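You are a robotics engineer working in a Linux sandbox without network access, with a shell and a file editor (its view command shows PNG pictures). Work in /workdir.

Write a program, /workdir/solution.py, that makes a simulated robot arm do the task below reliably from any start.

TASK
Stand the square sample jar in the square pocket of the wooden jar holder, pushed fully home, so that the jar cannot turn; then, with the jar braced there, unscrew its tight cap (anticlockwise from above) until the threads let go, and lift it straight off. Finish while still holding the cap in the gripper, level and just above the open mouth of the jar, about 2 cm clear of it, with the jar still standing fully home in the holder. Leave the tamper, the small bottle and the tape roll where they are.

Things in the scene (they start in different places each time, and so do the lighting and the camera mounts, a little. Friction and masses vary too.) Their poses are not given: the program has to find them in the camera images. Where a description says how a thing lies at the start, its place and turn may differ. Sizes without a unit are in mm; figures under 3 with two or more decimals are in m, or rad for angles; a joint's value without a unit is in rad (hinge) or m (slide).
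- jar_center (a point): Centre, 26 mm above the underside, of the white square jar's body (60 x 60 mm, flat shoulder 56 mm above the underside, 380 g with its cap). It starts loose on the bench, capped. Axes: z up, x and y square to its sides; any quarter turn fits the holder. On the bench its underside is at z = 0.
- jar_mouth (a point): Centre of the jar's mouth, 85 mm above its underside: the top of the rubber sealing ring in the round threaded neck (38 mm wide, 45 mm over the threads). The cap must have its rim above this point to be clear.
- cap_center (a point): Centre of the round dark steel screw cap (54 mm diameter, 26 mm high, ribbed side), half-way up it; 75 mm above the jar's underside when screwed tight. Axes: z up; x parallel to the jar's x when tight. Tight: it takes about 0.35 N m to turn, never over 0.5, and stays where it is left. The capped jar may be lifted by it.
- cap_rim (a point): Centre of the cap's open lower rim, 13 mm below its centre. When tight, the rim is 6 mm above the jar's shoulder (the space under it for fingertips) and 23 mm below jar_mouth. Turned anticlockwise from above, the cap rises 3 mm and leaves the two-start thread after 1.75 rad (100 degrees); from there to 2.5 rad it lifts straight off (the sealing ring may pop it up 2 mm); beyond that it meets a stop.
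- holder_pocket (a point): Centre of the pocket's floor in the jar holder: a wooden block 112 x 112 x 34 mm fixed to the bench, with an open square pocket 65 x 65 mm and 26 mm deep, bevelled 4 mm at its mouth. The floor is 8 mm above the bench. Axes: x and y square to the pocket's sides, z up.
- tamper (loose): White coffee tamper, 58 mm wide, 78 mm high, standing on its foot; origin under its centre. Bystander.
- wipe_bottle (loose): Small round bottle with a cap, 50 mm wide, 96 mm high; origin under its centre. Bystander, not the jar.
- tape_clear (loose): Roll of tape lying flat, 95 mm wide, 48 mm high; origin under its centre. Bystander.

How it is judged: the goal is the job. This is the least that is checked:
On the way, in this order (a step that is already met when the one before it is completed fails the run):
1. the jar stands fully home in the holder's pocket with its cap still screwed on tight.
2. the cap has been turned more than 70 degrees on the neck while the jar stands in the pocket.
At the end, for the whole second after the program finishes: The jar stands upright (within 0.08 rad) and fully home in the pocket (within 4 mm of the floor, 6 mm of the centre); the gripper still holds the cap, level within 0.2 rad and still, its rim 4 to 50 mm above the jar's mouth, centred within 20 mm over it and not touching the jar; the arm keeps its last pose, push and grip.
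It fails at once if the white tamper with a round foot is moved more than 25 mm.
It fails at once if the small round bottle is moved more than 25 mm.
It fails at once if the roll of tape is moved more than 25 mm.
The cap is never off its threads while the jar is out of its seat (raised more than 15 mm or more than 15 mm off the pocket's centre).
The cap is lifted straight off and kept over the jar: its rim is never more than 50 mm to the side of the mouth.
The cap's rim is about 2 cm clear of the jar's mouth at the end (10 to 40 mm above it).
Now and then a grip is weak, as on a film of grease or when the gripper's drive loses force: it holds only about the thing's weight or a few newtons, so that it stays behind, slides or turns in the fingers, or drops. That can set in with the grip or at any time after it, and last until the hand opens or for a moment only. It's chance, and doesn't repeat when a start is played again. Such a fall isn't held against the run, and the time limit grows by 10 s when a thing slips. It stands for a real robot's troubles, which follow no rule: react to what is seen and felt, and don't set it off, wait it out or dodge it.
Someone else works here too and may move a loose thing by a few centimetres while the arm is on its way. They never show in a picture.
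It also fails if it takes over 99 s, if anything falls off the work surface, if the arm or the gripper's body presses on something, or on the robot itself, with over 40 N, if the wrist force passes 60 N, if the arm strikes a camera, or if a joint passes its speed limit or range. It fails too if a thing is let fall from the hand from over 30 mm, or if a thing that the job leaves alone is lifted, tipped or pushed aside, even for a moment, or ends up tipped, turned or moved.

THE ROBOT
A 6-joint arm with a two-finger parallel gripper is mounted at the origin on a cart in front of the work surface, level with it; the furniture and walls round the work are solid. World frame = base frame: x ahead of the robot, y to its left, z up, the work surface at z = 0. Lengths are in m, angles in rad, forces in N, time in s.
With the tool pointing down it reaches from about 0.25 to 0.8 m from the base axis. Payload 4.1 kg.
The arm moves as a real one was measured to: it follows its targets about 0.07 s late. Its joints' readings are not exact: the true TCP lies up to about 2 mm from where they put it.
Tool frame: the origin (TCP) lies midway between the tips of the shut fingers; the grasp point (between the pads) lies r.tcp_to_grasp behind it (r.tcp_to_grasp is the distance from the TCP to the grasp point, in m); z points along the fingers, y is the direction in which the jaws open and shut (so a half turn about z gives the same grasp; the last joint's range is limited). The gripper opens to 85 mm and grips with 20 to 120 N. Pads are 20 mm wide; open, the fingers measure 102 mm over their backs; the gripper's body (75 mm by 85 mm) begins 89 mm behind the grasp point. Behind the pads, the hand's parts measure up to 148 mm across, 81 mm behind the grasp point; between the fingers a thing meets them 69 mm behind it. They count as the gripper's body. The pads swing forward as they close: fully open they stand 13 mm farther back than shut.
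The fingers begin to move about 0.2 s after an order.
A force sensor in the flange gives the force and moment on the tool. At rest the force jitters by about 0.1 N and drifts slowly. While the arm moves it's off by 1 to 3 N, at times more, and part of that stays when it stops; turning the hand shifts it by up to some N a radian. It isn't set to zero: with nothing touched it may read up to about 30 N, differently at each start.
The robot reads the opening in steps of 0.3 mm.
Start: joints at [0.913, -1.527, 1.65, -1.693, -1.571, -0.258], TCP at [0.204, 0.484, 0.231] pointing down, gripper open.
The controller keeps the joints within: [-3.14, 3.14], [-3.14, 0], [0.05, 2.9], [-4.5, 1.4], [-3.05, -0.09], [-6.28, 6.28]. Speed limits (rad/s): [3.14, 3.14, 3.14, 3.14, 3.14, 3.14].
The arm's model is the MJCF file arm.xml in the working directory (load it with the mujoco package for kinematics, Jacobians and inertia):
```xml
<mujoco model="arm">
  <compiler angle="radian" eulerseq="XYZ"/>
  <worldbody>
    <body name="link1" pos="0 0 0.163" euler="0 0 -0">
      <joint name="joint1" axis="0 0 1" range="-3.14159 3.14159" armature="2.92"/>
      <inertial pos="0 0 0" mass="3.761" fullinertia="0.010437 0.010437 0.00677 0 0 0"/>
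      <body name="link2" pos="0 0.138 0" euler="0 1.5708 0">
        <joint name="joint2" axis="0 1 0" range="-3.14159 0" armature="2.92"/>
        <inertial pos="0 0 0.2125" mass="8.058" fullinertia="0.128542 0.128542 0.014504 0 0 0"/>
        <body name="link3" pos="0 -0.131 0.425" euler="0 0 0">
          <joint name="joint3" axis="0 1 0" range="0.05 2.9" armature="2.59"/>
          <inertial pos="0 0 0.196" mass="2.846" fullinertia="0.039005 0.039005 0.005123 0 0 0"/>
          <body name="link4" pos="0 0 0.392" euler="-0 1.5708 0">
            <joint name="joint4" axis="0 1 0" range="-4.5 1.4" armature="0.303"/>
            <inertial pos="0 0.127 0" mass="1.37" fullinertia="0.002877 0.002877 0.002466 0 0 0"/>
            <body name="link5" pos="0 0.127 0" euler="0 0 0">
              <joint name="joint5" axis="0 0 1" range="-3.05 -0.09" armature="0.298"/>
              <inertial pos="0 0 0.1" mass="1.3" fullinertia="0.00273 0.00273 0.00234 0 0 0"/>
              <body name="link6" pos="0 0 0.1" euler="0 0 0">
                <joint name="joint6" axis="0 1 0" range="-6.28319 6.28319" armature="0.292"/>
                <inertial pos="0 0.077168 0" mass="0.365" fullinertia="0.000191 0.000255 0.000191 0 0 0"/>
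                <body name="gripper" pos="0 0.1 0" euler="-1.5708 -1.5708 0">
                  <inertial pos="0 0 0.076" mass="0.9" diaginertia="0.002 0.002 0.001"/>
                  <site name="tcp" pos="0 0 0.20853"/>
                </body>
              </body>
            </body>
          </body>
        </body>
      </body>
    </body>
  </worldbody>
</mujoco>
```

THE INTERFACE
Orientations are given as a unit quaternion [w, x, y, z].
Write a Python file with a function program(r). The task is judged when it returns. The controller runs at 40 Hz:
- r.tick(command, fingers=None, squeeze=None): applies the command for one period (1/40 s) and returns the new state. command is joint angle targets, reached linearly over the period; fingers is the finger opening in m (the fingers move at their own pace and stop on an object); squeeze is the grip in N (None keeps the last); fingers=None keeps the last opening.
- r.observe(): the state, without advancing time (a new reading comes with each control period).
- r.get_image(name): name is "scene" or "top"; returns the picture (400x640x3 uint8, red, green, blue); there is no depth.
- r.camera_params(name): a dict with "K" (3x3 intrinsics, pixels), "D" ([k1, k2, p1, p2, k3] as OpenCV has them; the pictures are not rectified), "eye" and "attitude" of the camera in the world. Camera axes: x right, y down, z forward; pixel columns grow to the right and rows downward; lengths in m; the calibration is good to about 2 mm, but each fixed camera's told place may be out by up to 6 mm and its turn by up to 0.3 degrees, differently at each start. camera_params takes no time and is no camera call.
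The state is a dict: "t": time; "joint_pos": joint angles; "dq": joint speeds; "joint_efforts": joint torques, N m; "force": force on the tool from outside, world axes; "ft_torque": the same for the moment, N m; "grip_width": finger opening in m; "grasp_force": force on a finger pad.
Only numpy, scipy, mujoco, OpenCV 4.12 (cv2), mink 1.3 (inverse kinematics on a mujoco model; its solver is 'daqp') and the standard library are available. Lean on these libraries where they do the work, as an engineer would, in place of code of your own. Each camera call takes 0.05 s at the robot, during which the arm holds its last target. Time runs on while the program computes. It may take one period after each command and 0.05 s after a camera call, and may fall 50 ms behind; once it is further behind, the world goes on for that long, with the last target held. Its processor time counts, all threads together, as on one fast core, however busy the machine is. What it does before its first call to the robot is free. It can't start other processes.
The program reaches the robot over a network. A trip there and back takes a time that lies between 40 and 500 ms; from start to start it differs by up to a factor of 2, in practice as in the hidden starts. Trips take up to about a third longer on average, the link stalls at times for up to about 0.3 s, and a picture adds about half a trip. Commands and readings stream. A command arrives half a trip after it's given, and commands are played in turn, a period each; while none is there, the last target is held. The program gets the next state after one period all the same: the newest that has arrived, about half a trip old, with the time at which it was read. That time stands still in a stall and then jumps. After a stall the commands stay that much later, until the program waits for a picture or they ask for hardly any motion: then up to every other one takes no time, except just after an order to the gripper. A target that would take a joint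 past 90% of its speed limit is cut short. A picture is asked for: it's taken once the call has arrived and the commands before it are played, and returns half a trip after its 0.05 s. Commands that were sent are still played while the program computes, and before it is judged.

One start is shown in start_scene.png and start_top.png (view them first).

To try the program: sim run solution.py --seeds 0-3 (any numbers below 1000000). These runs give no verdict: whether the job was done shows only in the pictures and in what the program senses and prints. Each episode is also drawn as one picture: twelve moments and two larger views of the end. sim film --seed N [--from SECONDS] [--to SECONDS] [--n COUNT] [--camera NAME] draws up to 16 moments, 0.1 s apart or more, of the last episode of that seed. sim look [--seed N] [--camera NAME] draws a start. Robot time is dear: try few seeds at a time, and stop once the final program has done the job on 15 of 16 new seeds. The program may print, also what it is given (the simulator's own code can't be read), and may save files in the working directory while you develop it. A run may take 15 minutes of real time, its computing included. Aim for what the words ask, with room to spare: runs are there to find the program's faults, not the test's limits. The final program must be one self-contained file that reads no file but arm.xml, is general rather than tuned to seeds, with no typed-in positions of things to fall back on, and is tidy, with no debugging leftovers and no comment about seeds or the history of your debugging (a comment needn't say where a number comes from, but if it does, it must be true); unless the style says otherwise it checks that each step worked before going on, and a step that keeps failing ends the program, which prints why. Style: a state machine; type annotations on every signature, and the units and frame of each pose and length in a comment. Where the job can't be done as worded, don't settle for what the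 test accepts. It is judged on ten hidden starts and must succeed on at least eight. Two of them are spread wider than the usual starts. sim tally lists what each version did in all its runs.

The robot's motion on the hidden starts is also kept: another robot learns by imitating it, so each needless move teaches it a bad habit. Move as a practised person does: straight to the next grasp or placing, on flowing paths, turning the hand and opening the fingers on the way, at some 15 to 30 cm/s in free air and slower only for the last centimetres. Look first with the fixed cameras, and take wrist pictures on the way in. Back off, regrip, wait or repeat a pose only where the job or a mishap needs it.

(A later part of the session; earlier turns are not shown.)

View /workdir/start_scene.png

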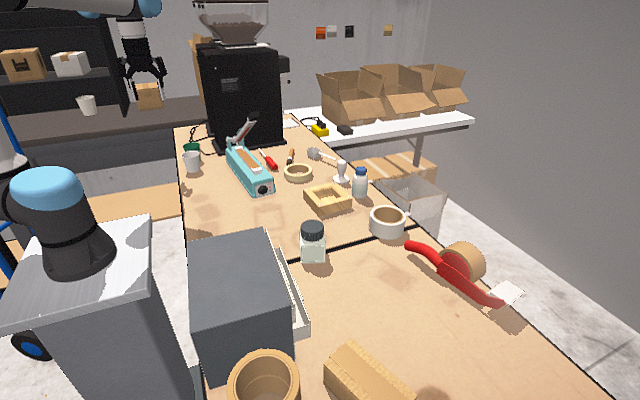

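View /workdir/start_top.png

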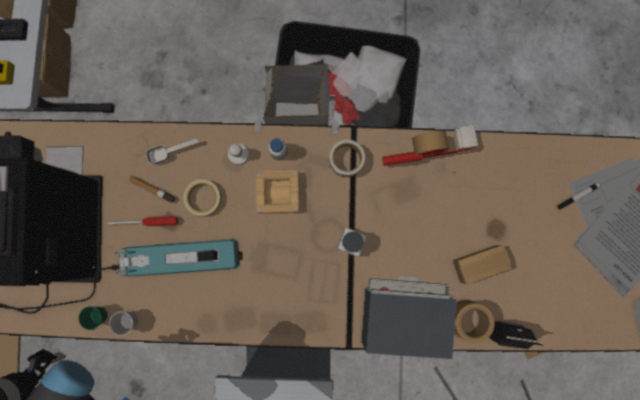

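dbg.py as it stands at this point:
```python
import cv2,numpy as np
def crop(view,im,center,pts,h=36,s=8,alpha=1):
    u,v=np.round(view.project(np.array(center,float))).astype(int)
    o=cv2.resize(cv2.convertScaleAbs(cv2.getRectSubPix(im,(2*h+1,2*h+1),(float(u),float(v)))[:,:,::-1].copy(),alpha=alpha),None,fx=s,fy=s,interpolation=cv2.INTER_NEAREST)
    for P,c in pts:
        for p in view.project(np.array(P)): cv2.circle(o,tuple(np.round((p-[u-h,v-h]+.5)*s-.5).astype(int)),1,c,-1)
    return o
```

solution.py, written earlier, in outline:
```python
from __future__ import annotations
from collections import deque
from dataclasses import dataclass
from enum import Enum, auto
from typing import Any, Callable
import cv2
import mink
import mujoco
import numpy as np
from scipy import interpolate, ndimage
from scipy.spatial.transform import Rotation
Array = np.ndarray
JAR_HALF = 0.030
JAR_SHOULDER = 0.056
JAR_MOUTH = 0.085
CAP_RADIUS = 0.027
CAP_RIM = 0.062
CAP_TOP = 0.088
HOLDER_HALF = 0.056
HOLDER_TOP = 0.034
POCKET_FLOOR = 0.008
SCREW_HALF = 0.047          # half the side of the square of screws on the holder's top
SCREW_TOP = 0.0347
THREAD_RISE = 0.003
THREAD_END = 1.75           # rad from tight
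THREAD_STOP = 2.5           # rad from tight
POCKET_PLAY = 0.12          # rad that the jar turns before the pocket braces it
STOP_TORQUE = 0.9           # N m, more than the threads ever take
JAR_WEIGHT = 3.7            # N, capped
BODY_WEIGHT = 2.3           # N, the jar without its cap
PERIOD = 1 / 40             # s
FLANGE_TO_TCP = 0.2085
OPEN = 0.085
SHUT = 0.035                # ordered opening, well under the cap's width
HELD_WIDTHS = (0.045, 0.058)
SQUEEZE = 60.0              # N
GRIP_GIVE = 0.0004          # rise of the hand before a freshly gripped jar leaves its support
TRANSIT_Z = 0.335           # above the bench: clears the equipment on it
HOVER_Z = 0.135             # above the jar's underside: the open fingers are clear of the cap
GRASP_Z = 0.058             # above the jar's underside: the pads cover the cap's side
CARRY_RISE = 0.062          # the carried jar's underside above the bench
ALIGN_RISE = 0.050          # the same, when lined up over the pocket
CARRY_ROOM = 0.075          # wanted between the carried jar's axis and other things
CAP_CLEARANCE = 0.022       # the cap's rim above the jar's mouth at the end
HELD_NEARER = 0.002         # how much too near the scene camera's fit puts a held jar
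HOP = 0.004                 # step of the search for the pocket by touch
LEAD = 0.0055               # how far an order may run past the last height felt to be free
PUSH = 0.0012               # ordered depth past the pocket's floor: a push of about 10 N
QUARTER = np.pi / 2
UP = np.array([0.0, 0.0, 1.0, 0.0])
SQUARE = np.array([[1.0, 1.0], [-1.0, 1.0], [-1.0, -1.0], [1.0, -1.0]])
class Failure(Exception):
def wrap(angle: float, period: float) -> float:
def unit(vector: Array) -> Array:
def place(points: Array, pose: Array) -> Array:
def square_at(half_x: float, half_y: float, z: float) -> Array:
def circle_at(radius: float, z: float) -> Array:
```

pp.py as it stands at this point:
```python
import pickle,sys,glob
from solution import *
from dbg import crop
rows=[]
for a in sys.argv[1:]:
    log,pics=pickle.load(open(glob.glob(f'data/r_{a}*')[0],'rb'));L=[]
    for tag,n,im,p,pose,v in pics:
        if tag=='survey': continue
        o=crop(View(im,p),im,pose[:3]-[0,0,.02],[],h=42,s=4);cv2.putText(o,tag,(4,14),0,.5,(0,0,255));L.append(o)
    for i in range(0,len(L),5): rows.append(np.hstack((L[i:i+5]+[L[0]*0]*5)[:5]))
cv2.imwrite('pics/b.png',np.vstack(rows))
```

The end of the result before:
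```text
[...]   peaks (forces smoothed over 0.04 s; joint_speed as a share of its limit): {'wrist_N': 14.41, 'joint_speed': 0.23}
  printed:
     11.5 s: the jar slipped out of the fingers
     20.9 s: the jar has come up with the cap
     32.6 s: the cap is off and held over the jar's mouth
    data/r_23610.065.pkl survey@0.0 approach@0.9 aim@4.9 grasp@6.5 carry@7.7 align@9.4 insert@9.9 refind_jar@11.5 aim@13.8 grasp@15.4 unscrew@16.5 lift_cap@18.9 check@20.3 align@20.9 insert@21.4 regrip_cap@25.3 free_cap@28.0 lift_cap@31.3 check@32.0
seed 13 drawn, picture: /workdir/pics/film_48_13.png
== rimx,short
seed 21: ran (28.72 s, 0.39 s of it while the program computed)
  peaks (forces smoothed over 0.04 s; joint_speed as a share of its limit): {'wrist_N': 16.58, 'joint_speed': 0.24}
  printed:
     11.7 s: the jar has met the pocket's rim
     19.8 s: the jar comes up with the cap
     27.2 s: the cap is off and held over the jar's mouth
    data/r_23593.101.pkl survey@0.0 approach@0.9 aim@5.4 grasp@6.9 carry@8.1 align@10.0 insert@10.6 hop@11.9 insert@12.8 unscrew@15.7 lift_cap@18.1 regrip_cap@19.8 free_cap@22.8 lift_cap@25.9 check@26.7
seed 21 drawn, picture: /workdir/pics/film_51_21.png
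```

```bash
cd /workdir; python plot2.py unscrew 23596.588 23594.438 23610.065 23593.101; python - <<'E'
import pickle,glob
from solution import *
from dbg import crop
L=[]
for a in '23596.588 23594.438 23610.065 23593.101 23215.023 23195.291'.split():
    log,pics=pickle.load(open(f'data/r_{a}.pkl','rb'));tag,n,im,p,pose,v=pics[-1];S=View(im,p)
    print(find_cap_rise(S,v['holder']+POCKET_FLOOR*UP,pose)-.023)
    L.append(crop(S,im,pose[:3]-[0,0,.02],[],h=36,s=4))
cv2.imwrite('pics/b.png',np.hstack(L))
E
```

View /workdir/pics/a.png

View /workdir/pics/b.png

```text
Traceback (most recent call last):
  File "<stdin>", line 7, in <module>
TypeError: unsupported operand type(s) for -: 'NoneType' and 'float'
```

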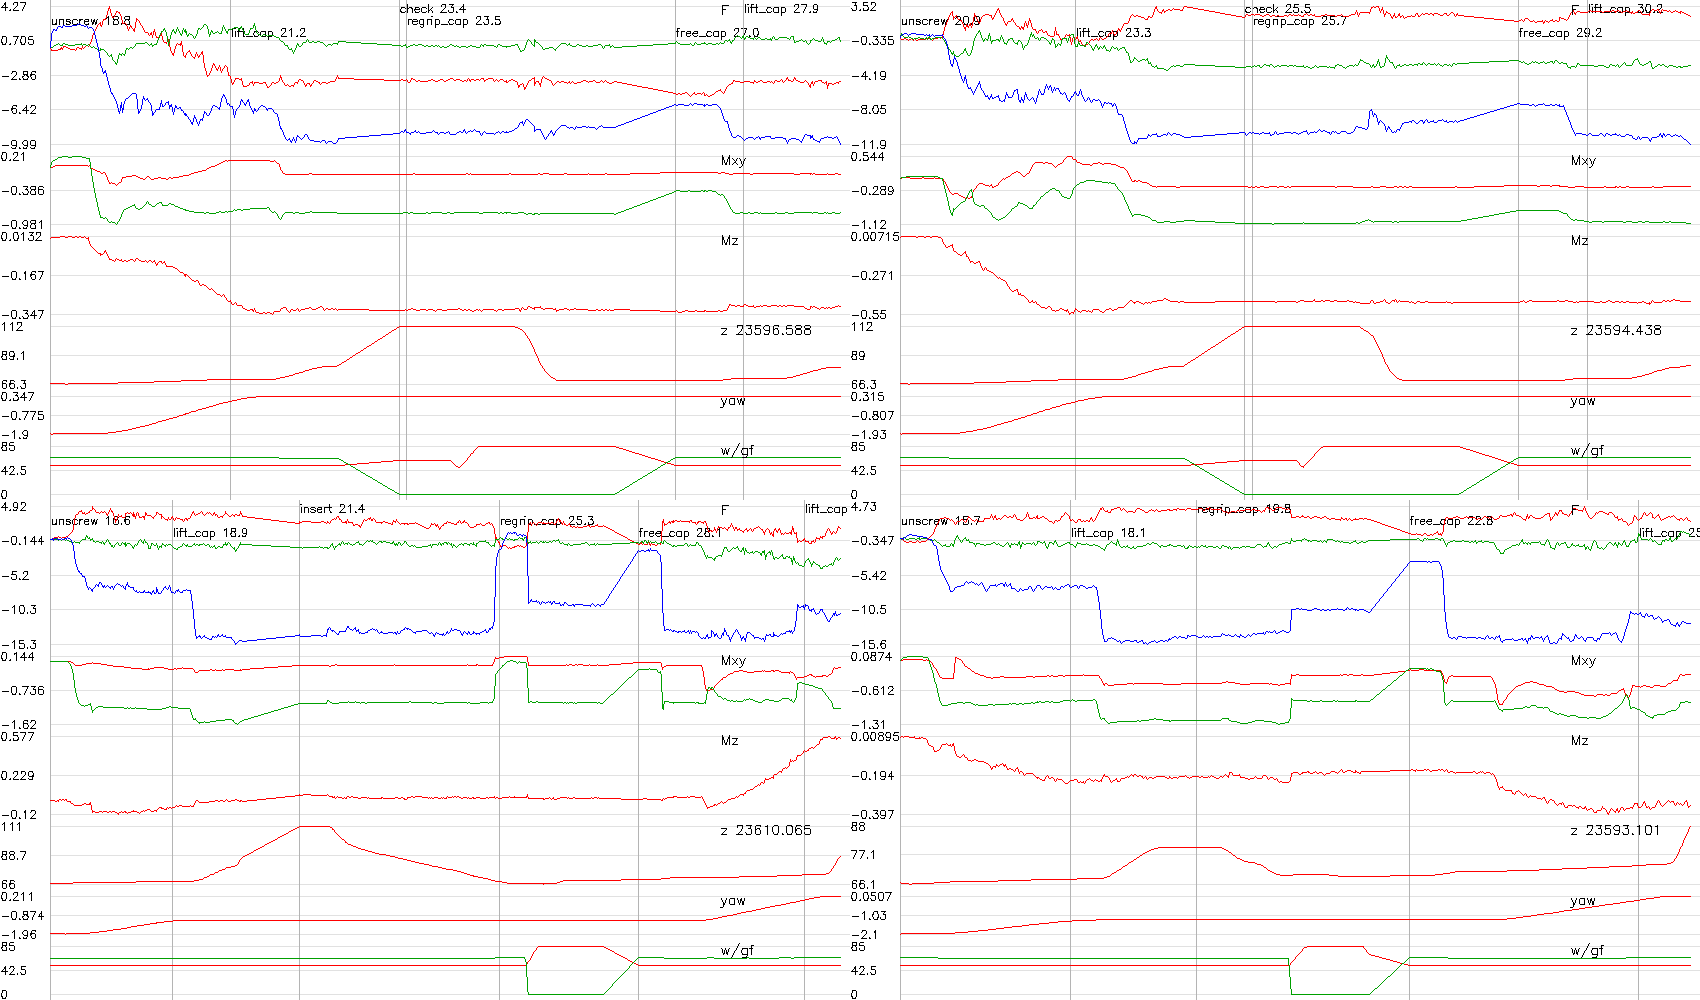

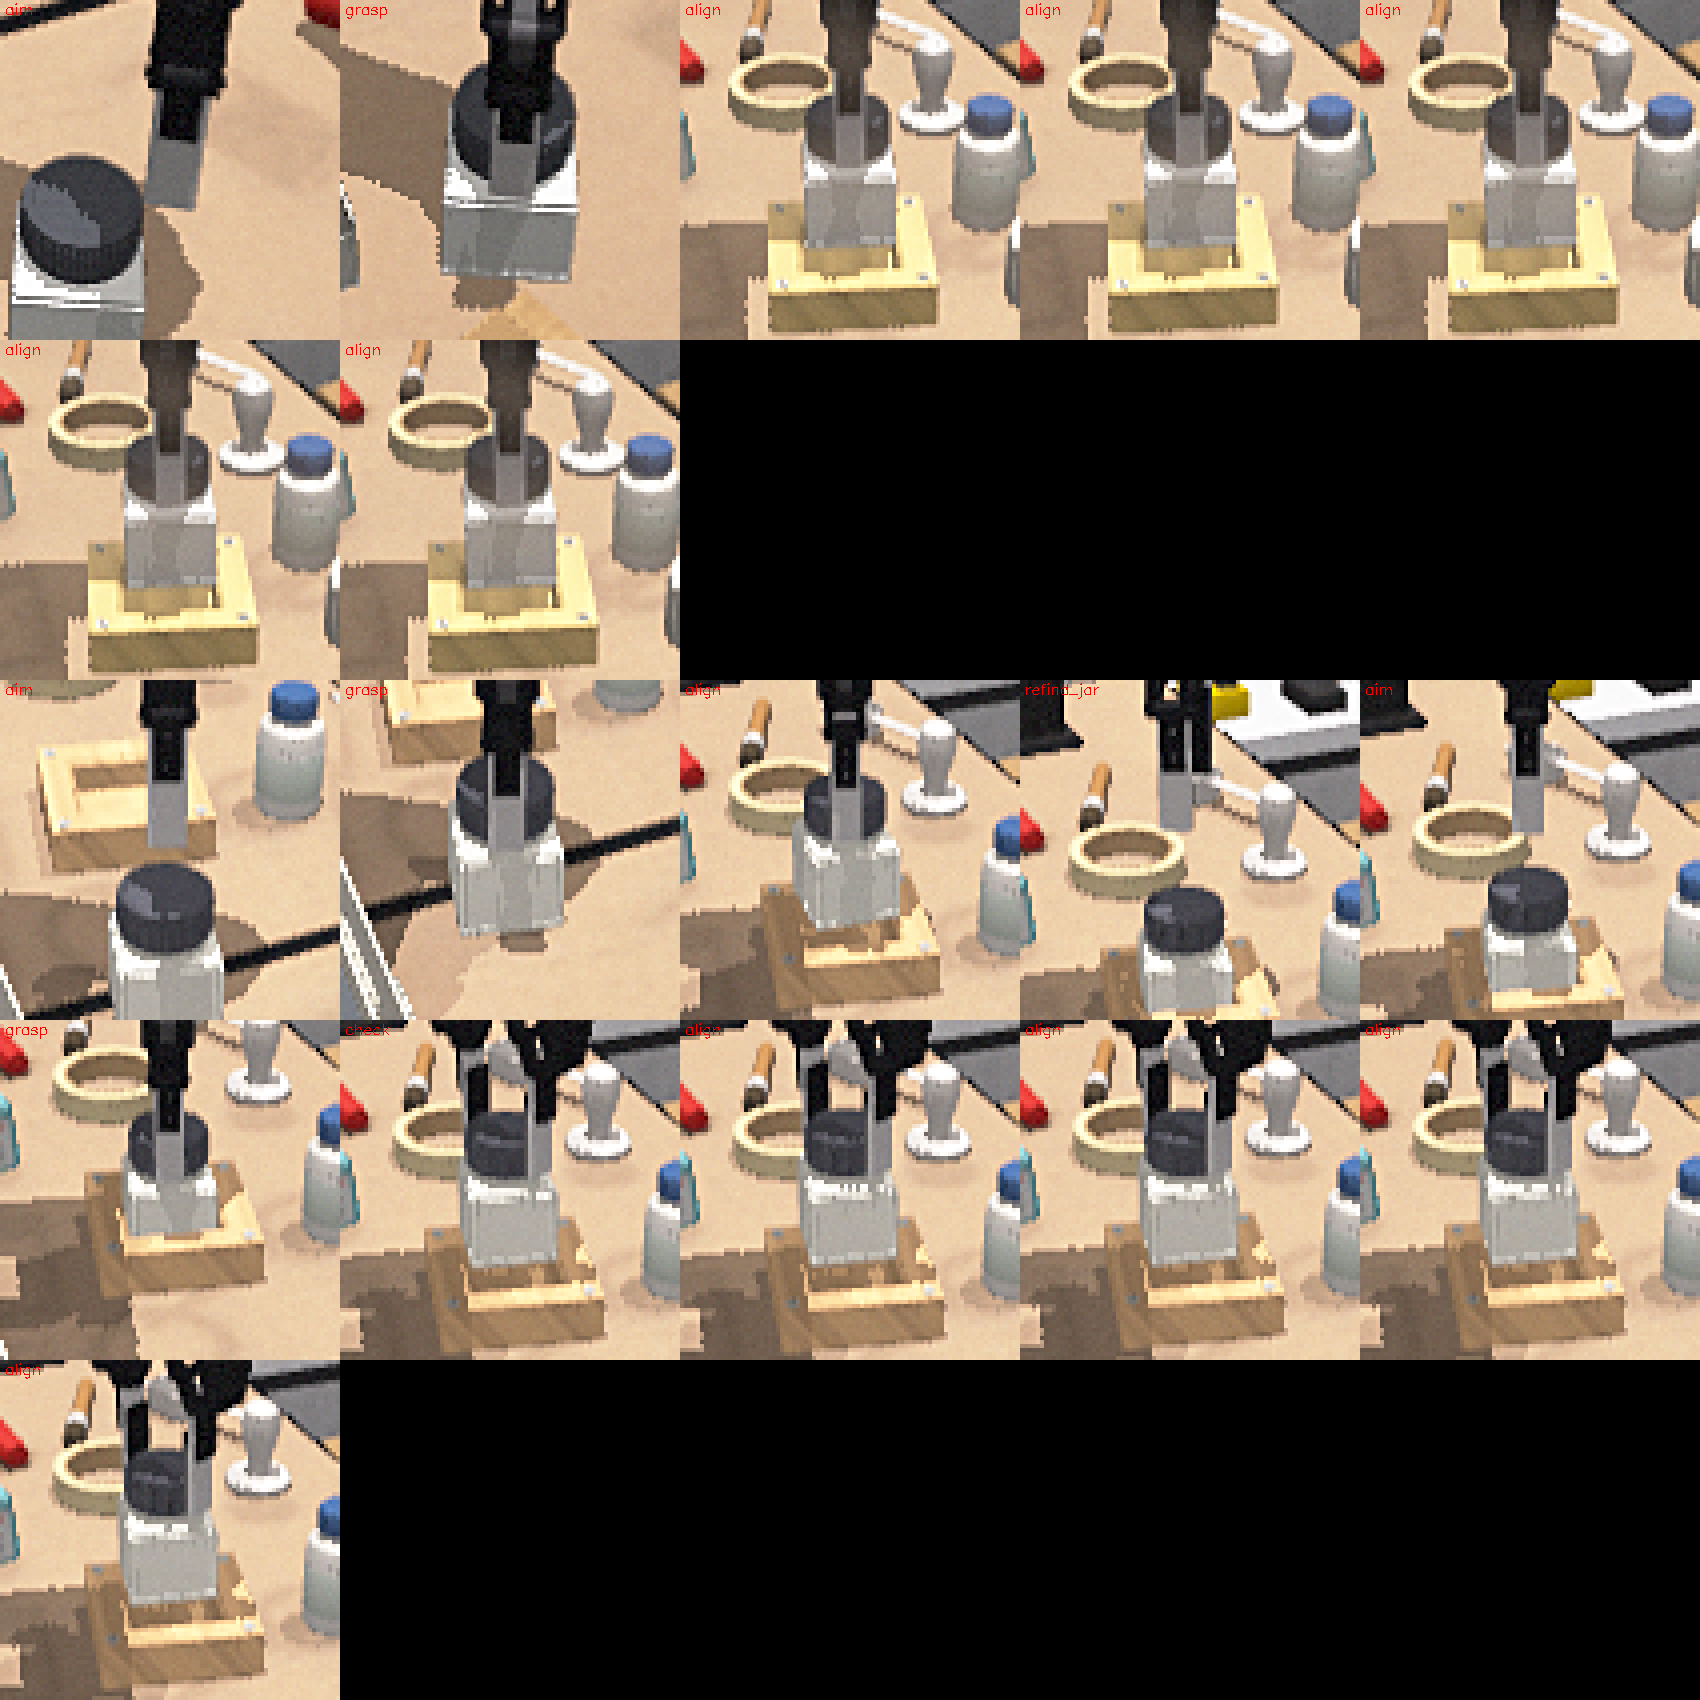

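```bash
cd /workdir; cat > ends.py <<'E'
import pickle,glob,sys
from solution import *
from dbg import crop
L=[]
for f in [g for a in sys.argv[1:] for g in glob.glob(f'data/r_{a}*')]:
    log,pics=pickle.load(open(f,'rb'));tag,n,im,p,pose,v=pics[-1];S=View(im,p)
    r=find_cap_rise(S,v['holder']+POCKET_FLOOR*UP,pose)
    o=crop(S,im,pose[:3]-[0,0,.02],[],h=36,s=4);cv2.putText(o,f'{f[7:16]} {r and round(r*1e3-23)}',(4,14),0,.5,(0,0,255));L.append(o)
while len(L)%6:L.append(L[0]*0)
cv2.imwrite('pics/b.png',np.vstack([np.hstack(L[i:i+6]) for i in range(0,len(L),6)]))
E
python ends.py 23596.588 23594.438 23610.065 23593.101 23215.023 23195.291
```

View /workdir/pics/b.png

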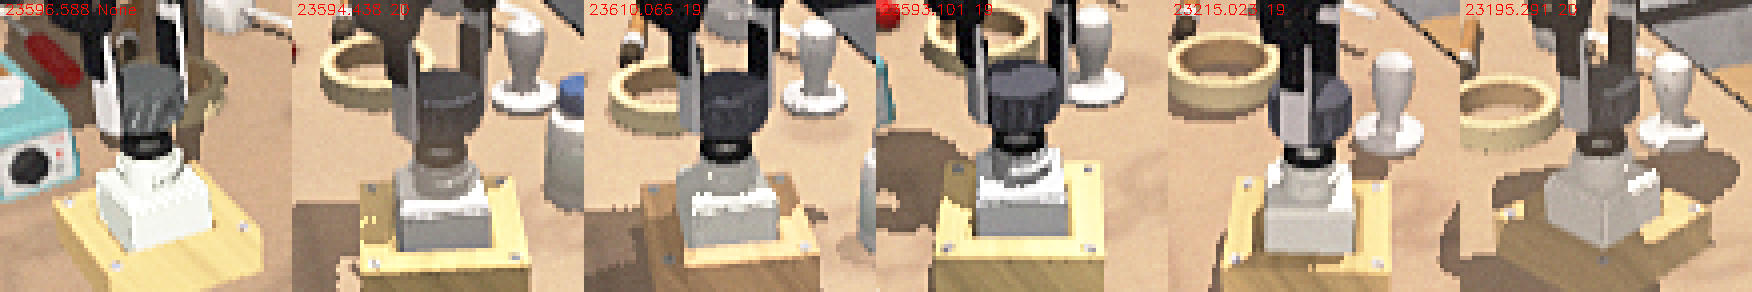

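```bash
cd /workdir; cat > t8.py <<'E'
import pickle,glob
from solution import *
np.set_printoptions(precision=2,suppress=True,linewidth=220)
d=pickle.load(open(sorted(glob.glob('data/p_*'))[0],'rb'));S=View(d['scene'],d['scene_p']);T=View(d['top'],d['top_p'])
class R:
    def __init__(s): s.q=np.array([0.913,-1.527,1.65,-1.693,-1.571,-0.258]);s.Q=[]
    def observe(s): return dict(t=0,joint_pos=s.q,force=np.zeros(3),ft_torque=np.zeros(3),grip_width=.05)
    def tick(s,q,f,sq): s.q=q.copy();s.Q.append(s.q);return s.observe()
def boxd(P,lo,hi): return np.linalg.norm(np.maximum(np.maximum(lo-P,P-hi),0),axis=-1)
for jar,hol in [((.72,-.35),(.42,-.1)),((.47,-.45),(.40,-.12)),((.48,-.38),(.45,-.16)),((.45,-.16),(.65,.05)),((.72,-.16),(.5,.0)),((.6,-.08),(.4,-.1)),((.65,-.46),(.68,.05)),((.55,-.3),(.55,-.05))]:
    r=R();j=Job(r);j.scene=S;j.jar=np.r_[jar,0,.3];P=[];st=j.arm.step
    j.arm.step=lambda p,f=None:(P.append(p),st(p,f))
    j.approach();A=np.array(P);n=len(P)
    lever=np.array([.492,.113,.29])+np.linspace(0,1,30)[:,None]*[-.02,.31,-.19]
    ax=A[:,None,:3]+np.linspace(.013,.2,10)[:,None]*[0,0,1];dl=np.linalg.norm(ax[:,:,None]-lever,axis=-1).min()
    top=(A[:,2]+.013-.29)[np.linalg.norm(A[:,:2]-lever[0,:2],axis=1)<.1]
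    db=boxd(ax,np.array([.23,-.445,0]),np.array([.41,-.237,.15])).min()
    v=np.linalg.norm(np.diff(A[:,:3],axis=0),axis=1)*40
    j.arm.follow(curve([j.arm.pose,j.over_jar(GRASP_Z)]),.15);m=len(P)
    j.holder=np.r_[hol,0,-.4];j.pocket=np.array(hol);j.obstacles=Obstacles(T,search_jar(T).pose,search_holder(T));j.carry();C=np.array(P[m:])
    dc=boxd(C[:,:2],np.array([.23,-.445]),np.array([.438,-.237]))
    Q=np.array(r.Q)
    print(jar,hol,'T',n/40,'v',v.max().round(2),'dq',np.abs(np.diff(Q,axis=0)).max(0)*40,'q3min',Q[:,2].min().round(2),'lever',dl.round(3),top.min().round(3) if len(top) else '-','box',db.round(3),'carry',len(C)/40,dc[[0,-1]].round(3),dc.min().round(3),'q6',Q[-1,5].round(2),'err',np.abs(j.arm.measured-j.arm.pose).max().round(5))
E
python t8.py; sed -n '/^class State/,$p' solution.py
```

```text
(0.72, -0.35) (0.42, -0.1) T 4.525 v 0.29 dq [0.67 0.55 0.85 0.4  0.   0.44] q3min 0.81 lever 0.076 0.058 box 0.284 carry 2.525 [0.28 0.14] 0.094 q6 0.95 err 0.0
(0.47, -0.45) (0.4, -0.12) T 4.45 v 0.29 dq [0.9  0.49 0.53 0.52 0.   0.7 ] q3min 1.4 lever 0.185 - box 0.06 carry 2.525 [0.03 0.12] 0.032 q6 0.58 err 0.0
(0.48, -0.38) (0.45, -0.16) T 4.25 v 0.29 dq [0.86 0.46 0.59 0.56 0.   0.91] q3min 1.49 lever 0.172 - box 0.069 carry 2.1 [0.04 0.08] 0.042 q6 0.51 err 0.0
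(0.45, -0.16) (0.65, 0.05) T 3.525 v 0.29 dq [0.8  0.39 0.41 0.7  0.   0.93] q3min 1.51 lever 0.148 - box 0.087 carry 2.1 [0.08 0.36] 0.078 q6 0.81 err 0.0
(0.72, -0.16) (0.5, 0.0) T 4.0 v 0.29 dq [0.61 0.48 0.65 0.48 0.   0.75] q3min 1.07 lever 0.058 0.058 box 0.316 carry 2.375 [0.29 0.24] 0.124 q6 1.04 err 0.0
(0.6, -0.08) (0.4, -0.1) T 3.55 v 0.29 dq [0.64 0.46 0.54 0.6  0.   0.53] q3min 1.42 lever 0.062 0.04 box 0.246 carry 1.75 [0.23 0.14] 0.137 q6 0.54 err 0.0
(0.65, -0.46) (0.68, 0.05) T 4.725 v 0.29 dq [0.74 0.55 0.77 0.38 0.   0.65] q3min 0.84 lever 0.117 - box 0.232 carry 3.2 [0.21 0.38] 0.15 q6 1.44 err 0.0
(0.55, -0.3) (0.55, -0.05) T 4.1 v 0.29 dq [0.76 0.41 0.31 0.55 0.   0.93] q3min 1.44 lever 0.128 - box 0.139 carry 1.925 [0.11 0.22] 0.112 q6 0.86 err 0.0
class State(Enum):
    SURVEY = auto()
    APPROACH = auto()
    AIM = auto()
    GRASP = auto()
    CARRY = auto()
    ALIGN = auto()
    INSERT = auto()
    UNSCREW = auto()
    LIFT_CAP = auto()
    CHECK = auto()
    DONE = auto()
    # Only after a mishap:
    REFIND_JAR = auto()
    HOP = auto()
    REGRIP_CAP = auto()
    FREE_CAP = auto()


class Job:
    """The state machine: each state's method does its step and returns the next state."""

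    MAX_VISITS = 10

    def __init__(self, robot: Any) -> None:
        self.arm = Arm(robot)
        self.scene: View                    # the newest scene picture
        self.obstacles: Obstacles
        self.jar: Array                     # jar pose as the scene camera sees it
        self.holder: Array                  # pose of the holder's underside, likewise
        self.bias = np.zeros(2)             # m, world xy: true place minus the scene camera's, at the jar
        self.jar_to_pocket: Array           # m, world xy: at the start, by the top camera
        self.first_seen: Array              # m, xy: the jar at the start, as the scene camera sees it
        self.pocket: Array | None = None    # m, world xy: the pocket, by the top camera and first grasp
        self.home: Array                    # hand pose with the held jar home in the pocket
        self.free_height = ALIGN_RISE       # m: the held jar's underside surely gets this low untouched
        self.tries: list[Array] | None = None   # m, world xy: where else to feel for the pocket
        self.rim_force = np.zeros(3)        # N, world: what the pocket's rim last did to the jar
        self.hang = GRASP_Z                 # m from the held jar's underside up to the TCP
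        self.unloaded = np.zeros(6)         # N and N m, world: wrist reading with nothing touched
        self.laden = 0.0                    # N: upward wrist reading with the capped jar hanging
        self.cap_turned = False

    def run(self) -> None:
        visits = dict.fromkeys(State, 0)
        state = State.SURVEY
        while state is not State.DONE:
            visits[state] += 1
            if visits[state] > self.MAX_VISITS:
                raise Failure(f"the step {state.name} keeps failing")
            state = getattr(self, state.name.lower())()

    def report(self, message: str) -> None:
        print(f"{self.arm.state['t']:5.1f} s: {message}")

    def survey(self) -> State:
        """Find the jar and the holder in both fixed cameras."""
        top, self.scene = self.arm.look("top"), self.arm.look("scene")
        jar, holder = search_jar(top), search_holder(top)
        if jar is None or holder is None:
            self.report("the top camera does not show both the jar and the holder")
            return State.SURVEY
        seen = find_jar(self.scene, jar.pose, 9)
        if not seen.sure:
            self.report("the scene camera does not show the jar")
            return State.SURVEY
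        shift = np.r_[seen.pose[:2] - jar.pose[:2], 0, 0]       # m, from top to scene camera
        found = find_holder(self.scene, holder + shift)
        self.jar, self.first_seen = seen.pose, seen.pose[:2]
        self.holder = holder + shift if found is None else found
        self.jar_to_pocket = holder[:2] - jar.pose[:2]
        self.bias = -shift[:2] / 2
        self.obstacles = Obstacles(top, jar.pose, holder)
        return State.APPROACH

    def over_jar(self, height: float) -> Array:
        """Hand pose a height (m) above the jar's underside, its jaws along the scene camera's
        line of sight, by the least turn of the last joint."""
        spot = self.jar[:2] + self.bias
        along, _ = self.scene.bearing(spot)
        hand = self.arm.pose
        swung = hand[3] + np.arctan2(spot[1], spot[0]) - np.arctan2(hand[1], hand[0])
        yaw = swung + wrap(np.arctan2(along[1], along[0]) - swung, np.pi)
        return np.r_[spot, self.jar[2] + height, yaw]

    def approach(self) -> State:
        """Arc over the bench to just above the jar."""
        start, goal = self.arm.pose, self.over_jar(HOVER_Z)
        length = float(np.linalg.norm(goal[:2] - start[:2]))
        shares = (min(0.15 / length, 0.3), 0.5, 1 - min(0.06 / length, 0.3))
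        corners = [start + (goal - start) * share for share in shares]
        for corner in corners:
            corner[2] = TRANSIT_Z
        self.arm.follow(curve([start, *corners, goal]), 0.29)
        return State.AIM

    def aim(self) -> State:
        """See the jar and the fingers in one picture, then lower the fingers round the cap."""
        arm = self.arm
        self.scene = arm.look("scene")
        seen = find_jar(self.scene, self.jar, 36)
        if not seen.sure:
            self.report("the jar is not under the hand")
            return State.REFIND_JAR
        moved = float(np.linalg.norm(seen.pose[:2] - self.jar[:2]))
        if moved > 0.01:
            self.report(f"the jar has moved {moved * 1e3:.0f} mm")
        self.jar = seen.pose
        offset = find_hand(self.scene, arm.pose)
        if offset is not None:
            _, across = self.scene.bearing(arm.pose)
            self.bias -= across * (offset + self.bias @ across)
        self.unloaded = arm.wrench
        path = curve([arm.pose, *(self.over_jar(z) for z in (HOVER_Z - 0.015, GRASP_Z + 0.03, GRASP_Z))])
        if not arm.follow(path, 0.15, lambda: arm.wrench[2] - self.unloaded[2] > 12):
            self.report("the fingers met something on the way down")
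            return State.REFIND_JAR
        return State.GRASP

    def close_hand(self) -> None:
        """Shut the fingers, and take a picture while their reading is on its way."""
        self.arm.step(self.arm.pose, SHUT)
        self.arm.wait(0.6)
        self.scene = self.arm.look("scene")
        self.arm.wait(0.6, lambda: self.arm.firm)

    def open_hand(self) -> None:
        self.arm.step(self.arm.pose, OPEN)
        if not self.arm.wait(2.5, lambda: self.arm.state["grip_width"] > 0.062):
            raise Failure("the fingers do not open")

    def grasp(self) -> State:
        """Grip the cap. The jaws centre it, which ties the scene camera's picture to the hand."""
        arm = self.arm
        self.close_hand()
        if not arm.holding:
            self.report("the fingers missed the cap")
            return State.REFIND_JAR
        if not arm.firm:
            self.report("the grip is weak")
            self.open_hand()
            return State.GRASP
        self.hang = arm.measured[2] + GRIP_GIVE - self.jar[2]
        if self.jar[2] == POCKET_FLOOR:
            self.home = np.r_[arm.pose[:2], POCKET_FLOOR + self.hang, arm.pose[3]]
            self.laden = self.unloaded[2] - JAR_WEIGHT
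            return State.FREE_CAP if self.cap_turned else State.UNSCREW
        seen = find_jar(self.scene, self.jar, 6)
        if seen.sure:
            self.jar = seen.pose
            self.bias = arm.pose[:2] - seen.pose[:2]
            if self.pocket is None:
                self.pocket = self.first_seen + self.bias + self.jar_to_pocket
        return State.CARRY

    def carry(self) -> State:
        """Take the jar to above the pocket, bowing the path round whatever stands in the way."""
        arm = self.arm
        start = arm.pose
        goal = np.r_[self.holder[:2] + self.bias if self.pocket is None else self.pocket,
                     ALIGN_RISE + self.hang, start[3] + wrap(self.holder[3] - self.jar[3], QUARTER)]
        travel = goal - start
        length = float(np.linalg.norm(travel[:2]))
        aside = np.array([travel[1], -travel[0]]) / length

        def bowed(bow: float) -> Array:
            corners = [start + travel * share for share in (0, min(0.12 / length, 0.4), 0.75)]
            for corner, part in zip(corners, (0, 1, 0.8)):
                corner[:3] = *(corner[:2] + aside * bow * part), CARRY_RISE + self.hang
            return curve([start, *corners, goal])

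        bow = min(np.linspace(-0.12, 0.12, 13),
                  key=lambda b: self.obstacles.crowding(bowed(b)) + 0.03 * abs(b))
        if not arm.follow(bowed(bow), 0.22, lambda: not arm.holding):
            self.report("the jar slipped out of the fingers")
            return State.REFIND_JAR
        return State.ALIGN

    def align(self) -> State:
        """See how the jar hangs over the pocket, and correct the hand's goal to match."""
        arm = self.arm
        self.scene = arm.look("scene")
        if not arm.holding:
            self.report("the jar slipped out of the fingers")
            return State.REFIND_JAR
        self.home, self.tries, self.free_height = arm.pose.copy(), None, ALIGN_RISE
        guess = self.holder + (arm.pose[2] - self.hang) * UP
        seen = find_jar(self.scene, guess, 10)
        if not seen.sure or np.linalg.norm(guess[:2] - seen.pose[:2]) > 0.045:
            self.report("the held jar does not show clearly; going by touch")
            return State.INSERT
        along, across = self.scene.bearing(guess)
        by_scene = arm.pose[:2] + guess[:2] - seen.pose[:2] - along * HELD_NEARER    # m, world xy
        if self.pocket is None:
            self.pocket = by_scene
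        # Across the line of sight the two cameras are about as good, unless the jar has shifted
        # in the fingers. Along it the top camera is better, and a jar that seems nearer hangs lower.
        aside, nearer = (by_scene - self.pocket) @ across, (by_scene - self.pocket) @ along
        self.home[:2] = self.pocket + across * (aside / 2 if abs(aside) < 0.004 else aside)
        self.home[3] += wrap(guess[3] - seen.pose[3], QUARTER)
        if nearer > 0.003:
            sight = self.scene.eye - guess[:3] - JAR_HALF * UP[:3]
            slide = float(nearer * sight[2] / np.linalg.norm(sight[:2]))
            self.report(f"the jar has slid {slide * 1e3:.0f} mm down in the fingers")
            self.hang += slide
        self.free_height = HOLDER_TOP + 0.002
        return State.INSERT

    def insert(self) -> State:
        """Lower the jar into the pocket, giving way to its walls, and push it home. Readings
        come late, so the orders never run more than LEAD past the last height felt to be free."""
        arm = self.arm
        free, goal = arm.wrench, self.home.copy()
        self.laden = free[2]
        speed, force = np.zeros(4), np.zeros(3)
        touch = arm.pose[2] - self.hang     # m, height of the jar's underside when it last hung free
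        blocked = 0.0                       # s
        while force[2] < 8 and blocked < 1.5 and touch > POCKET_FLOOR - 0.005:
            if not arm.holding:
                self.report("the jar slipped out of the fingers")
                return State.REFIND_JAR
            under = arm.measured[2] - self.hang
            if force[2] < 4.5:
                touch, blocked = under, 0.0
                lowest = max(min(under, self.free_height) - LEAD, min(under, POCKET_FLOOR) - PUSH)
            else:
                blocked += PERIOD
                lowest = min(touch - PUSH, under - 0.0008)
            goal[:2] += 0.0005 * beyond_band(force[:2], 1.5) * PERIOD
            goal[2] = lowest + self.hang
            sink = 0.012 + 3 * max(arm.pose[2] - self.hang - self.free_height, 0)       # m/s
            limits = np.array([0.03, 0.03, min(sink, 0.045), 0.8])
            wanted = np.clip((goal - arm.pose) / (0.12, 0.12, 0.08, 0.12), -limits, limits)
            speed += 0.5 * (wanted - speed)
            arm.step(arm.pose + speed * PERIOD)
            force = (arm.wrench - free)[:3]
        if touch > HOLDER_TOP - 0.008:
            self.report("the jar has met the pocket's rim")
            arm.wait(0.15)
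            self.rim_force = (arm.wrench - free)[:3]
            self.hang += touch - HOLDER_TOP
            return State.HOP
        self.hang += touch - POCKET_FLOOR
        self.home = np.r_[arm.pose[:2], POCKET_FLOOR + self.hang, arm.pose[3]]
        if force[2] < 8 or not arm.firm or not -0.003 < self.hang - GRASP_Z < 0.008:
            self.report("the jar is in the pocket but the grip on its cap is poor")
            return State.REGRIP_CAP
        return State.REGRIP_CAP if self.cap_turned else State.UNSCREW

    def hop(self) -> State:
        """Lift the jar off the rim and move it a little, first the way that the rim pushed it."""
        arm = self.arm
        if self.tries is None:
            # Pressing down, the arm springs outward, which reads as a force toward its base.
            push = unit(self.rim_force[:2] + 0.25 * self.rim_force[2] * unit(arm.pose[:2]))
            steps = np.array([(x, y, 0) for x in (-1, 0, 1) for y in (-1, 0, 1) if x or y], float)
            steps = Rotation.from_euler("z", self.holder[3]).apply(steps)[:, :2]
            ranked = sorted(steps, key=lambda step: 2 * (step @ step) - unit(step) @ push)
            self.tries = [self.home[:2] + HOP * step for step in ranked]
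        if not self.tries:
            raise Failure("the jar does not go into the pocket")
        self.home[:2], self.free_height = self.tries.pop(0), HOLDER_TOP + 0.002
        raised = np.r_[self.home[:2], HOLDER_TOP + 0.003 + self.hang, self.home[3]]
        arm.follow(curve([arm.pose, np.r_[arm.pose[:2], raised[2:]], raised]), 0.05)
        arm.settle()
        return State.INSERT

    def turn_cap(self, angle: float, rise: float) -> None:
        """One period of turning: by an angle (rad) and up by a rise (m), giving way sideways
        to the neck. The moment tells the side force better than the force reading does."""
        moment = (self.arm.wrench - self.unloaded)[3:5]
        side = np.array([-moment[1], moment[0]]) / (FLANGE_TO_TCP + GRASP_Z - CAP_RIM)     # N
        self.arm.step(self.arm.pose + np.r_[0.0005 * beyond_band(side, 4.0) * PERIOD, rise, angle])

    def unscrew(self) -> State:
        """Turn the cap to midway between the thread's end and its stop, easing the push and
        following the thread up."""
        arm = self.arm
        self.cap_turned = True
        share = np.linspace(0, 1, round(2.4 / PERIOD))
        angles = (POCKET_PLAY + (THREAD_END + THREAD_STOP) / 2) * share ** 2 * (3 - 2 * share)
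        rises = (THREAD_RISE * np.clip((angles - POCKET_PLAY) / THREAD_END, 0, 1)
                 + (self.home[2] - 0.0003 - arm.pose[2]) * np.minimum(6 * share, 1))
        weak = 0.0      # s
        for angle, rise in zip(np.diff(angles), np.diff(rises)):
            self.turn_cap(angle, rise)
            weak = 0.0 if arm.firm else weak + PERIOD
            if weak > 0.3:
                self.report("the grip went weak while turning")
                return State.REGRIP_CAP
        return State.LIFT_CAP

    def lift_cap(self) -> State:
        """Ease the cap up, and once the jar's weight is felt not to come with it, lift it clear."""
        arm = self.arm
        clear = self.home[2] + JAR_MOUTH - CAP_RIM + CAP_CLEARANCE      # m, TCP height
        loads: deque[float] = deque(maxlen=6)       # N, upward, beyond that with the jar hanging
        height, top_speed, speed = self.home[2] + 0.013, 0.018, 0.0     # m, m/s, m/s
        waited = 0.0    # s
        while clear - arm.pose[2] > 0.0005:
            if not arm.holding:
                self.report("the cap slipped out of the fingers")
                return State.REGRIP_CAP
            if height < clear and arm.measured[2] > self.home[2] + 0.0055:
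                loads.append(arm.wrench[2] - self.laden)
                waited += PERIOD
                if len(loads) > 3 and np.mean(loads) > BODY_WEIGHT / 2:
                    height, top_speed = clear, 0.07
                elif waited > 1.0:
                    self.report("the jar comes up with the cap")
                    return State.REGRIP_CAP
            speed += 0.3 * (min((height - arm.pose[2]) / 0.14, top_speed) - speed)
            arm.step(arm.pose + speed * PERIOD * UP)
        return State.CHECK

    def check(self) -> State:
        """See that the jar has stayed behind and that the cap is held at the right height."""
        arm = self.arm
        self.scene = arm.look("scene")
        if not (arm.firm or arm.wait(0.1, lambda: arm.firm)):
            self.report("the grip on the cap has failed")
            return State.REGRIP_CAP
        hanging = self.holder + (arm.pose[2] - self.hang) * UP
        seen = find_jar(self.scene, hanging, 4)
        if seen.sure and seen.body > 0.6 and np.linalg.norm((seen.pose - hanging)[:2]) < 0.015:
            self.report("the jar has come up with the cap")
            return State.ALIGN
        rise = find_cap_rise(self.scene, self.holder + POCKET_FLOOR * UP, arm.pose)
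        error = 0.0 if rise is None else rise + CAP_RIM - JAR_MOUTH - CAP_CLEARANCE     # m
        if not -0.007 < error < 0.010:
            self.report(f"the cap is {error * 1e3:.0f} mm off its height")
            arm.follow(curve([arm.pose, arm.pose - error * UP]), 0.05)
            return State.CHECK
        self.report("the cap is off and held over the jar's mouth")
        return State.DONE

    def refind_jar(self) -> State:
        """Open the hand, rise, and look for the jar on the bench, on the holder and in its pocket."""
        arm = self.arm
        arm.step(arm.pose, OPEN)
        if arm.holding:
            arm.wait(0.4)
        for height in (HOVER_Z + 0.025, HOVER_Z + 0.11):
            raised = np.r_[arm.pose[:2], max(height, arm.pose[2] + 0.01), arm.pose[3]]
            arm.follow(curve([arm.pose, raised]), 0.2)
            self.scene = arm.look("scene")
            way = arm.pose[:2] - self.bias - self.jar[:2]
            shares = np.linspace(0, 1, 2 + int(np.linalg.norm(way) / 0.08))
            guesses = [(np.r_[self.jar[:2] + way * share, 0, 0], 24) for share in shares]
            guesses += [(self.holder + HOLDER_TOP * UP, 20), (self.holder + POCKET_FLOOR * UP, 4)]
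            sightings = [find_jar(self.scene, guess, span) for guess, span in guesses]
            sightings = [seen for seen in sightings if seen.sure and self.can_stand(seen.pose)]
            if sightings:
                self.jar = max(sightings, key=lambda s: s.score + 0.2 * (s.pose[2] == POCKET_FLOOR)).pose
                if self.jar[2] > 0 and self.pocket is not None:
                    self.bias = self.pocket - self.holder[:2]
                goal = self.over_jar(HOVER_Z)
                arm.follow(curve([arm.pose, np.r_[goal[:2], max(goal[2], arm.pose[2]), goal[3]], goal]), 0.2)
                return State.AIM
        raise Failure("the jar is not to be seen standing upright")

    def can_stand(self, jar: Array) -> bool:
        """Whether a jar pose, as the scene camera sees it, has something to stand on."""
        local = Rotation.from_euler("z", -self.holder[3]).apply((jar - self.holder)[:3])     # m
        reach = np.abs(local[:2]).max()
        if jar[2] == POCKET_FLOOR:
            return bool(reach < 0.008)
        return bool(reach < HOLDER_HALF if jar[2] == HOLDER_TOP else reach > HOLDER_HALF + 0.022)

    def regrip_cap(self) -> State:
        """With the jar in the pocket, set down what is held and take the cap afresh."""
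        arm = self.arm
        rise = THREAD_RISE if self.cap_turned else 0.0      # m, of the cap on the neck
        while arm.holding and arm.pose[2] > self.home[2] + rise and arm.wrench[2] - self.laden < 8:
            lead = arm.measured[2] - arm.pose[2]            # m
            arm.step(arm.pose - min(0.02, (LEAD - lead) / 0.1) * PERIOD * UP)
        self.open_hand()
        goal = np.r_[arm.pose[:2], POCKET_FLOOR + GRASP_Z + rise, arm.pose[3]]
        if arm.ordered.q[5] < -np.pi:       # wind the wrist back to leave room for a whole turn
            goal[3] -= np.pi
        arm.follow(curve([arm.pose, goal]), 0.2)
        arm.settle()
        self.unloaded = arm.wrench
        self.laden = self.unloaded[2] - JAR_WEIGHT
        self.close_hand()
        if not arm.holding:
            raise Failure("the cap is no longer on the jar")
        self.hang = arm.measured[2] + GRIP_GIVE - POCKET_FLOOR - rise
        self.home = np.r_[arm.pose[:2], POCKET_FLOOR + self.hang, arm.pose[3]]
        if not arm.firm:
            self.report("the grip is weak")
            return State.REGRIP_CAP
        return State.FREE_CAP if self.cap_turned else State.UNSCREW

    def free_cap(self) -> State:
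        """The cap's angle is unknown: take the jar's weight on it, and turn until that drops off."""
        arm = self.arm
        start = np.r_[arm.pose[:2], arm.measured[2] + GRIP_GIVE + 0.0013, arm.pose[3]]
        arm.follow(curve([arm.pose, start]), 0.02)
        arm.settle()
        if arm.wrench[2] - self.laden > BODY_WEIGHT / 2:
            return State.LIFT_CAP
        hanging = arm.wrench
        self.laden = hanging[2]
        rate, relieved = 0.0, 0.0       # rad/s, s
        while relieved < 0.1:
            change = arm.wrench - hanging
            if arm.pose[3] - start[3] > THREAD_STOP or change[5] < -STOP_TORQUE or not arm.holding:
                self.report("the threads were not felt to let go")
                return State.REGRIP_CAP
            rate = min(rate + 2.0 * PERIOD, 0.6)
            self.turn_cap(rate * PERIOD, rate * PERIOD * THREAD_RISE / THREAD_END)
            relieved = relieved + PERIOD if change[2] > 0.65 * BODY_WEIGHT else 0.0
        return State.LIFT_CAP


def program(r: Any) -> None:
    cv2.setNumThreads(1)
    try:
        Job(r).run()
    except Failure as failure:
        print(f"Stopped: {failure}.")
```

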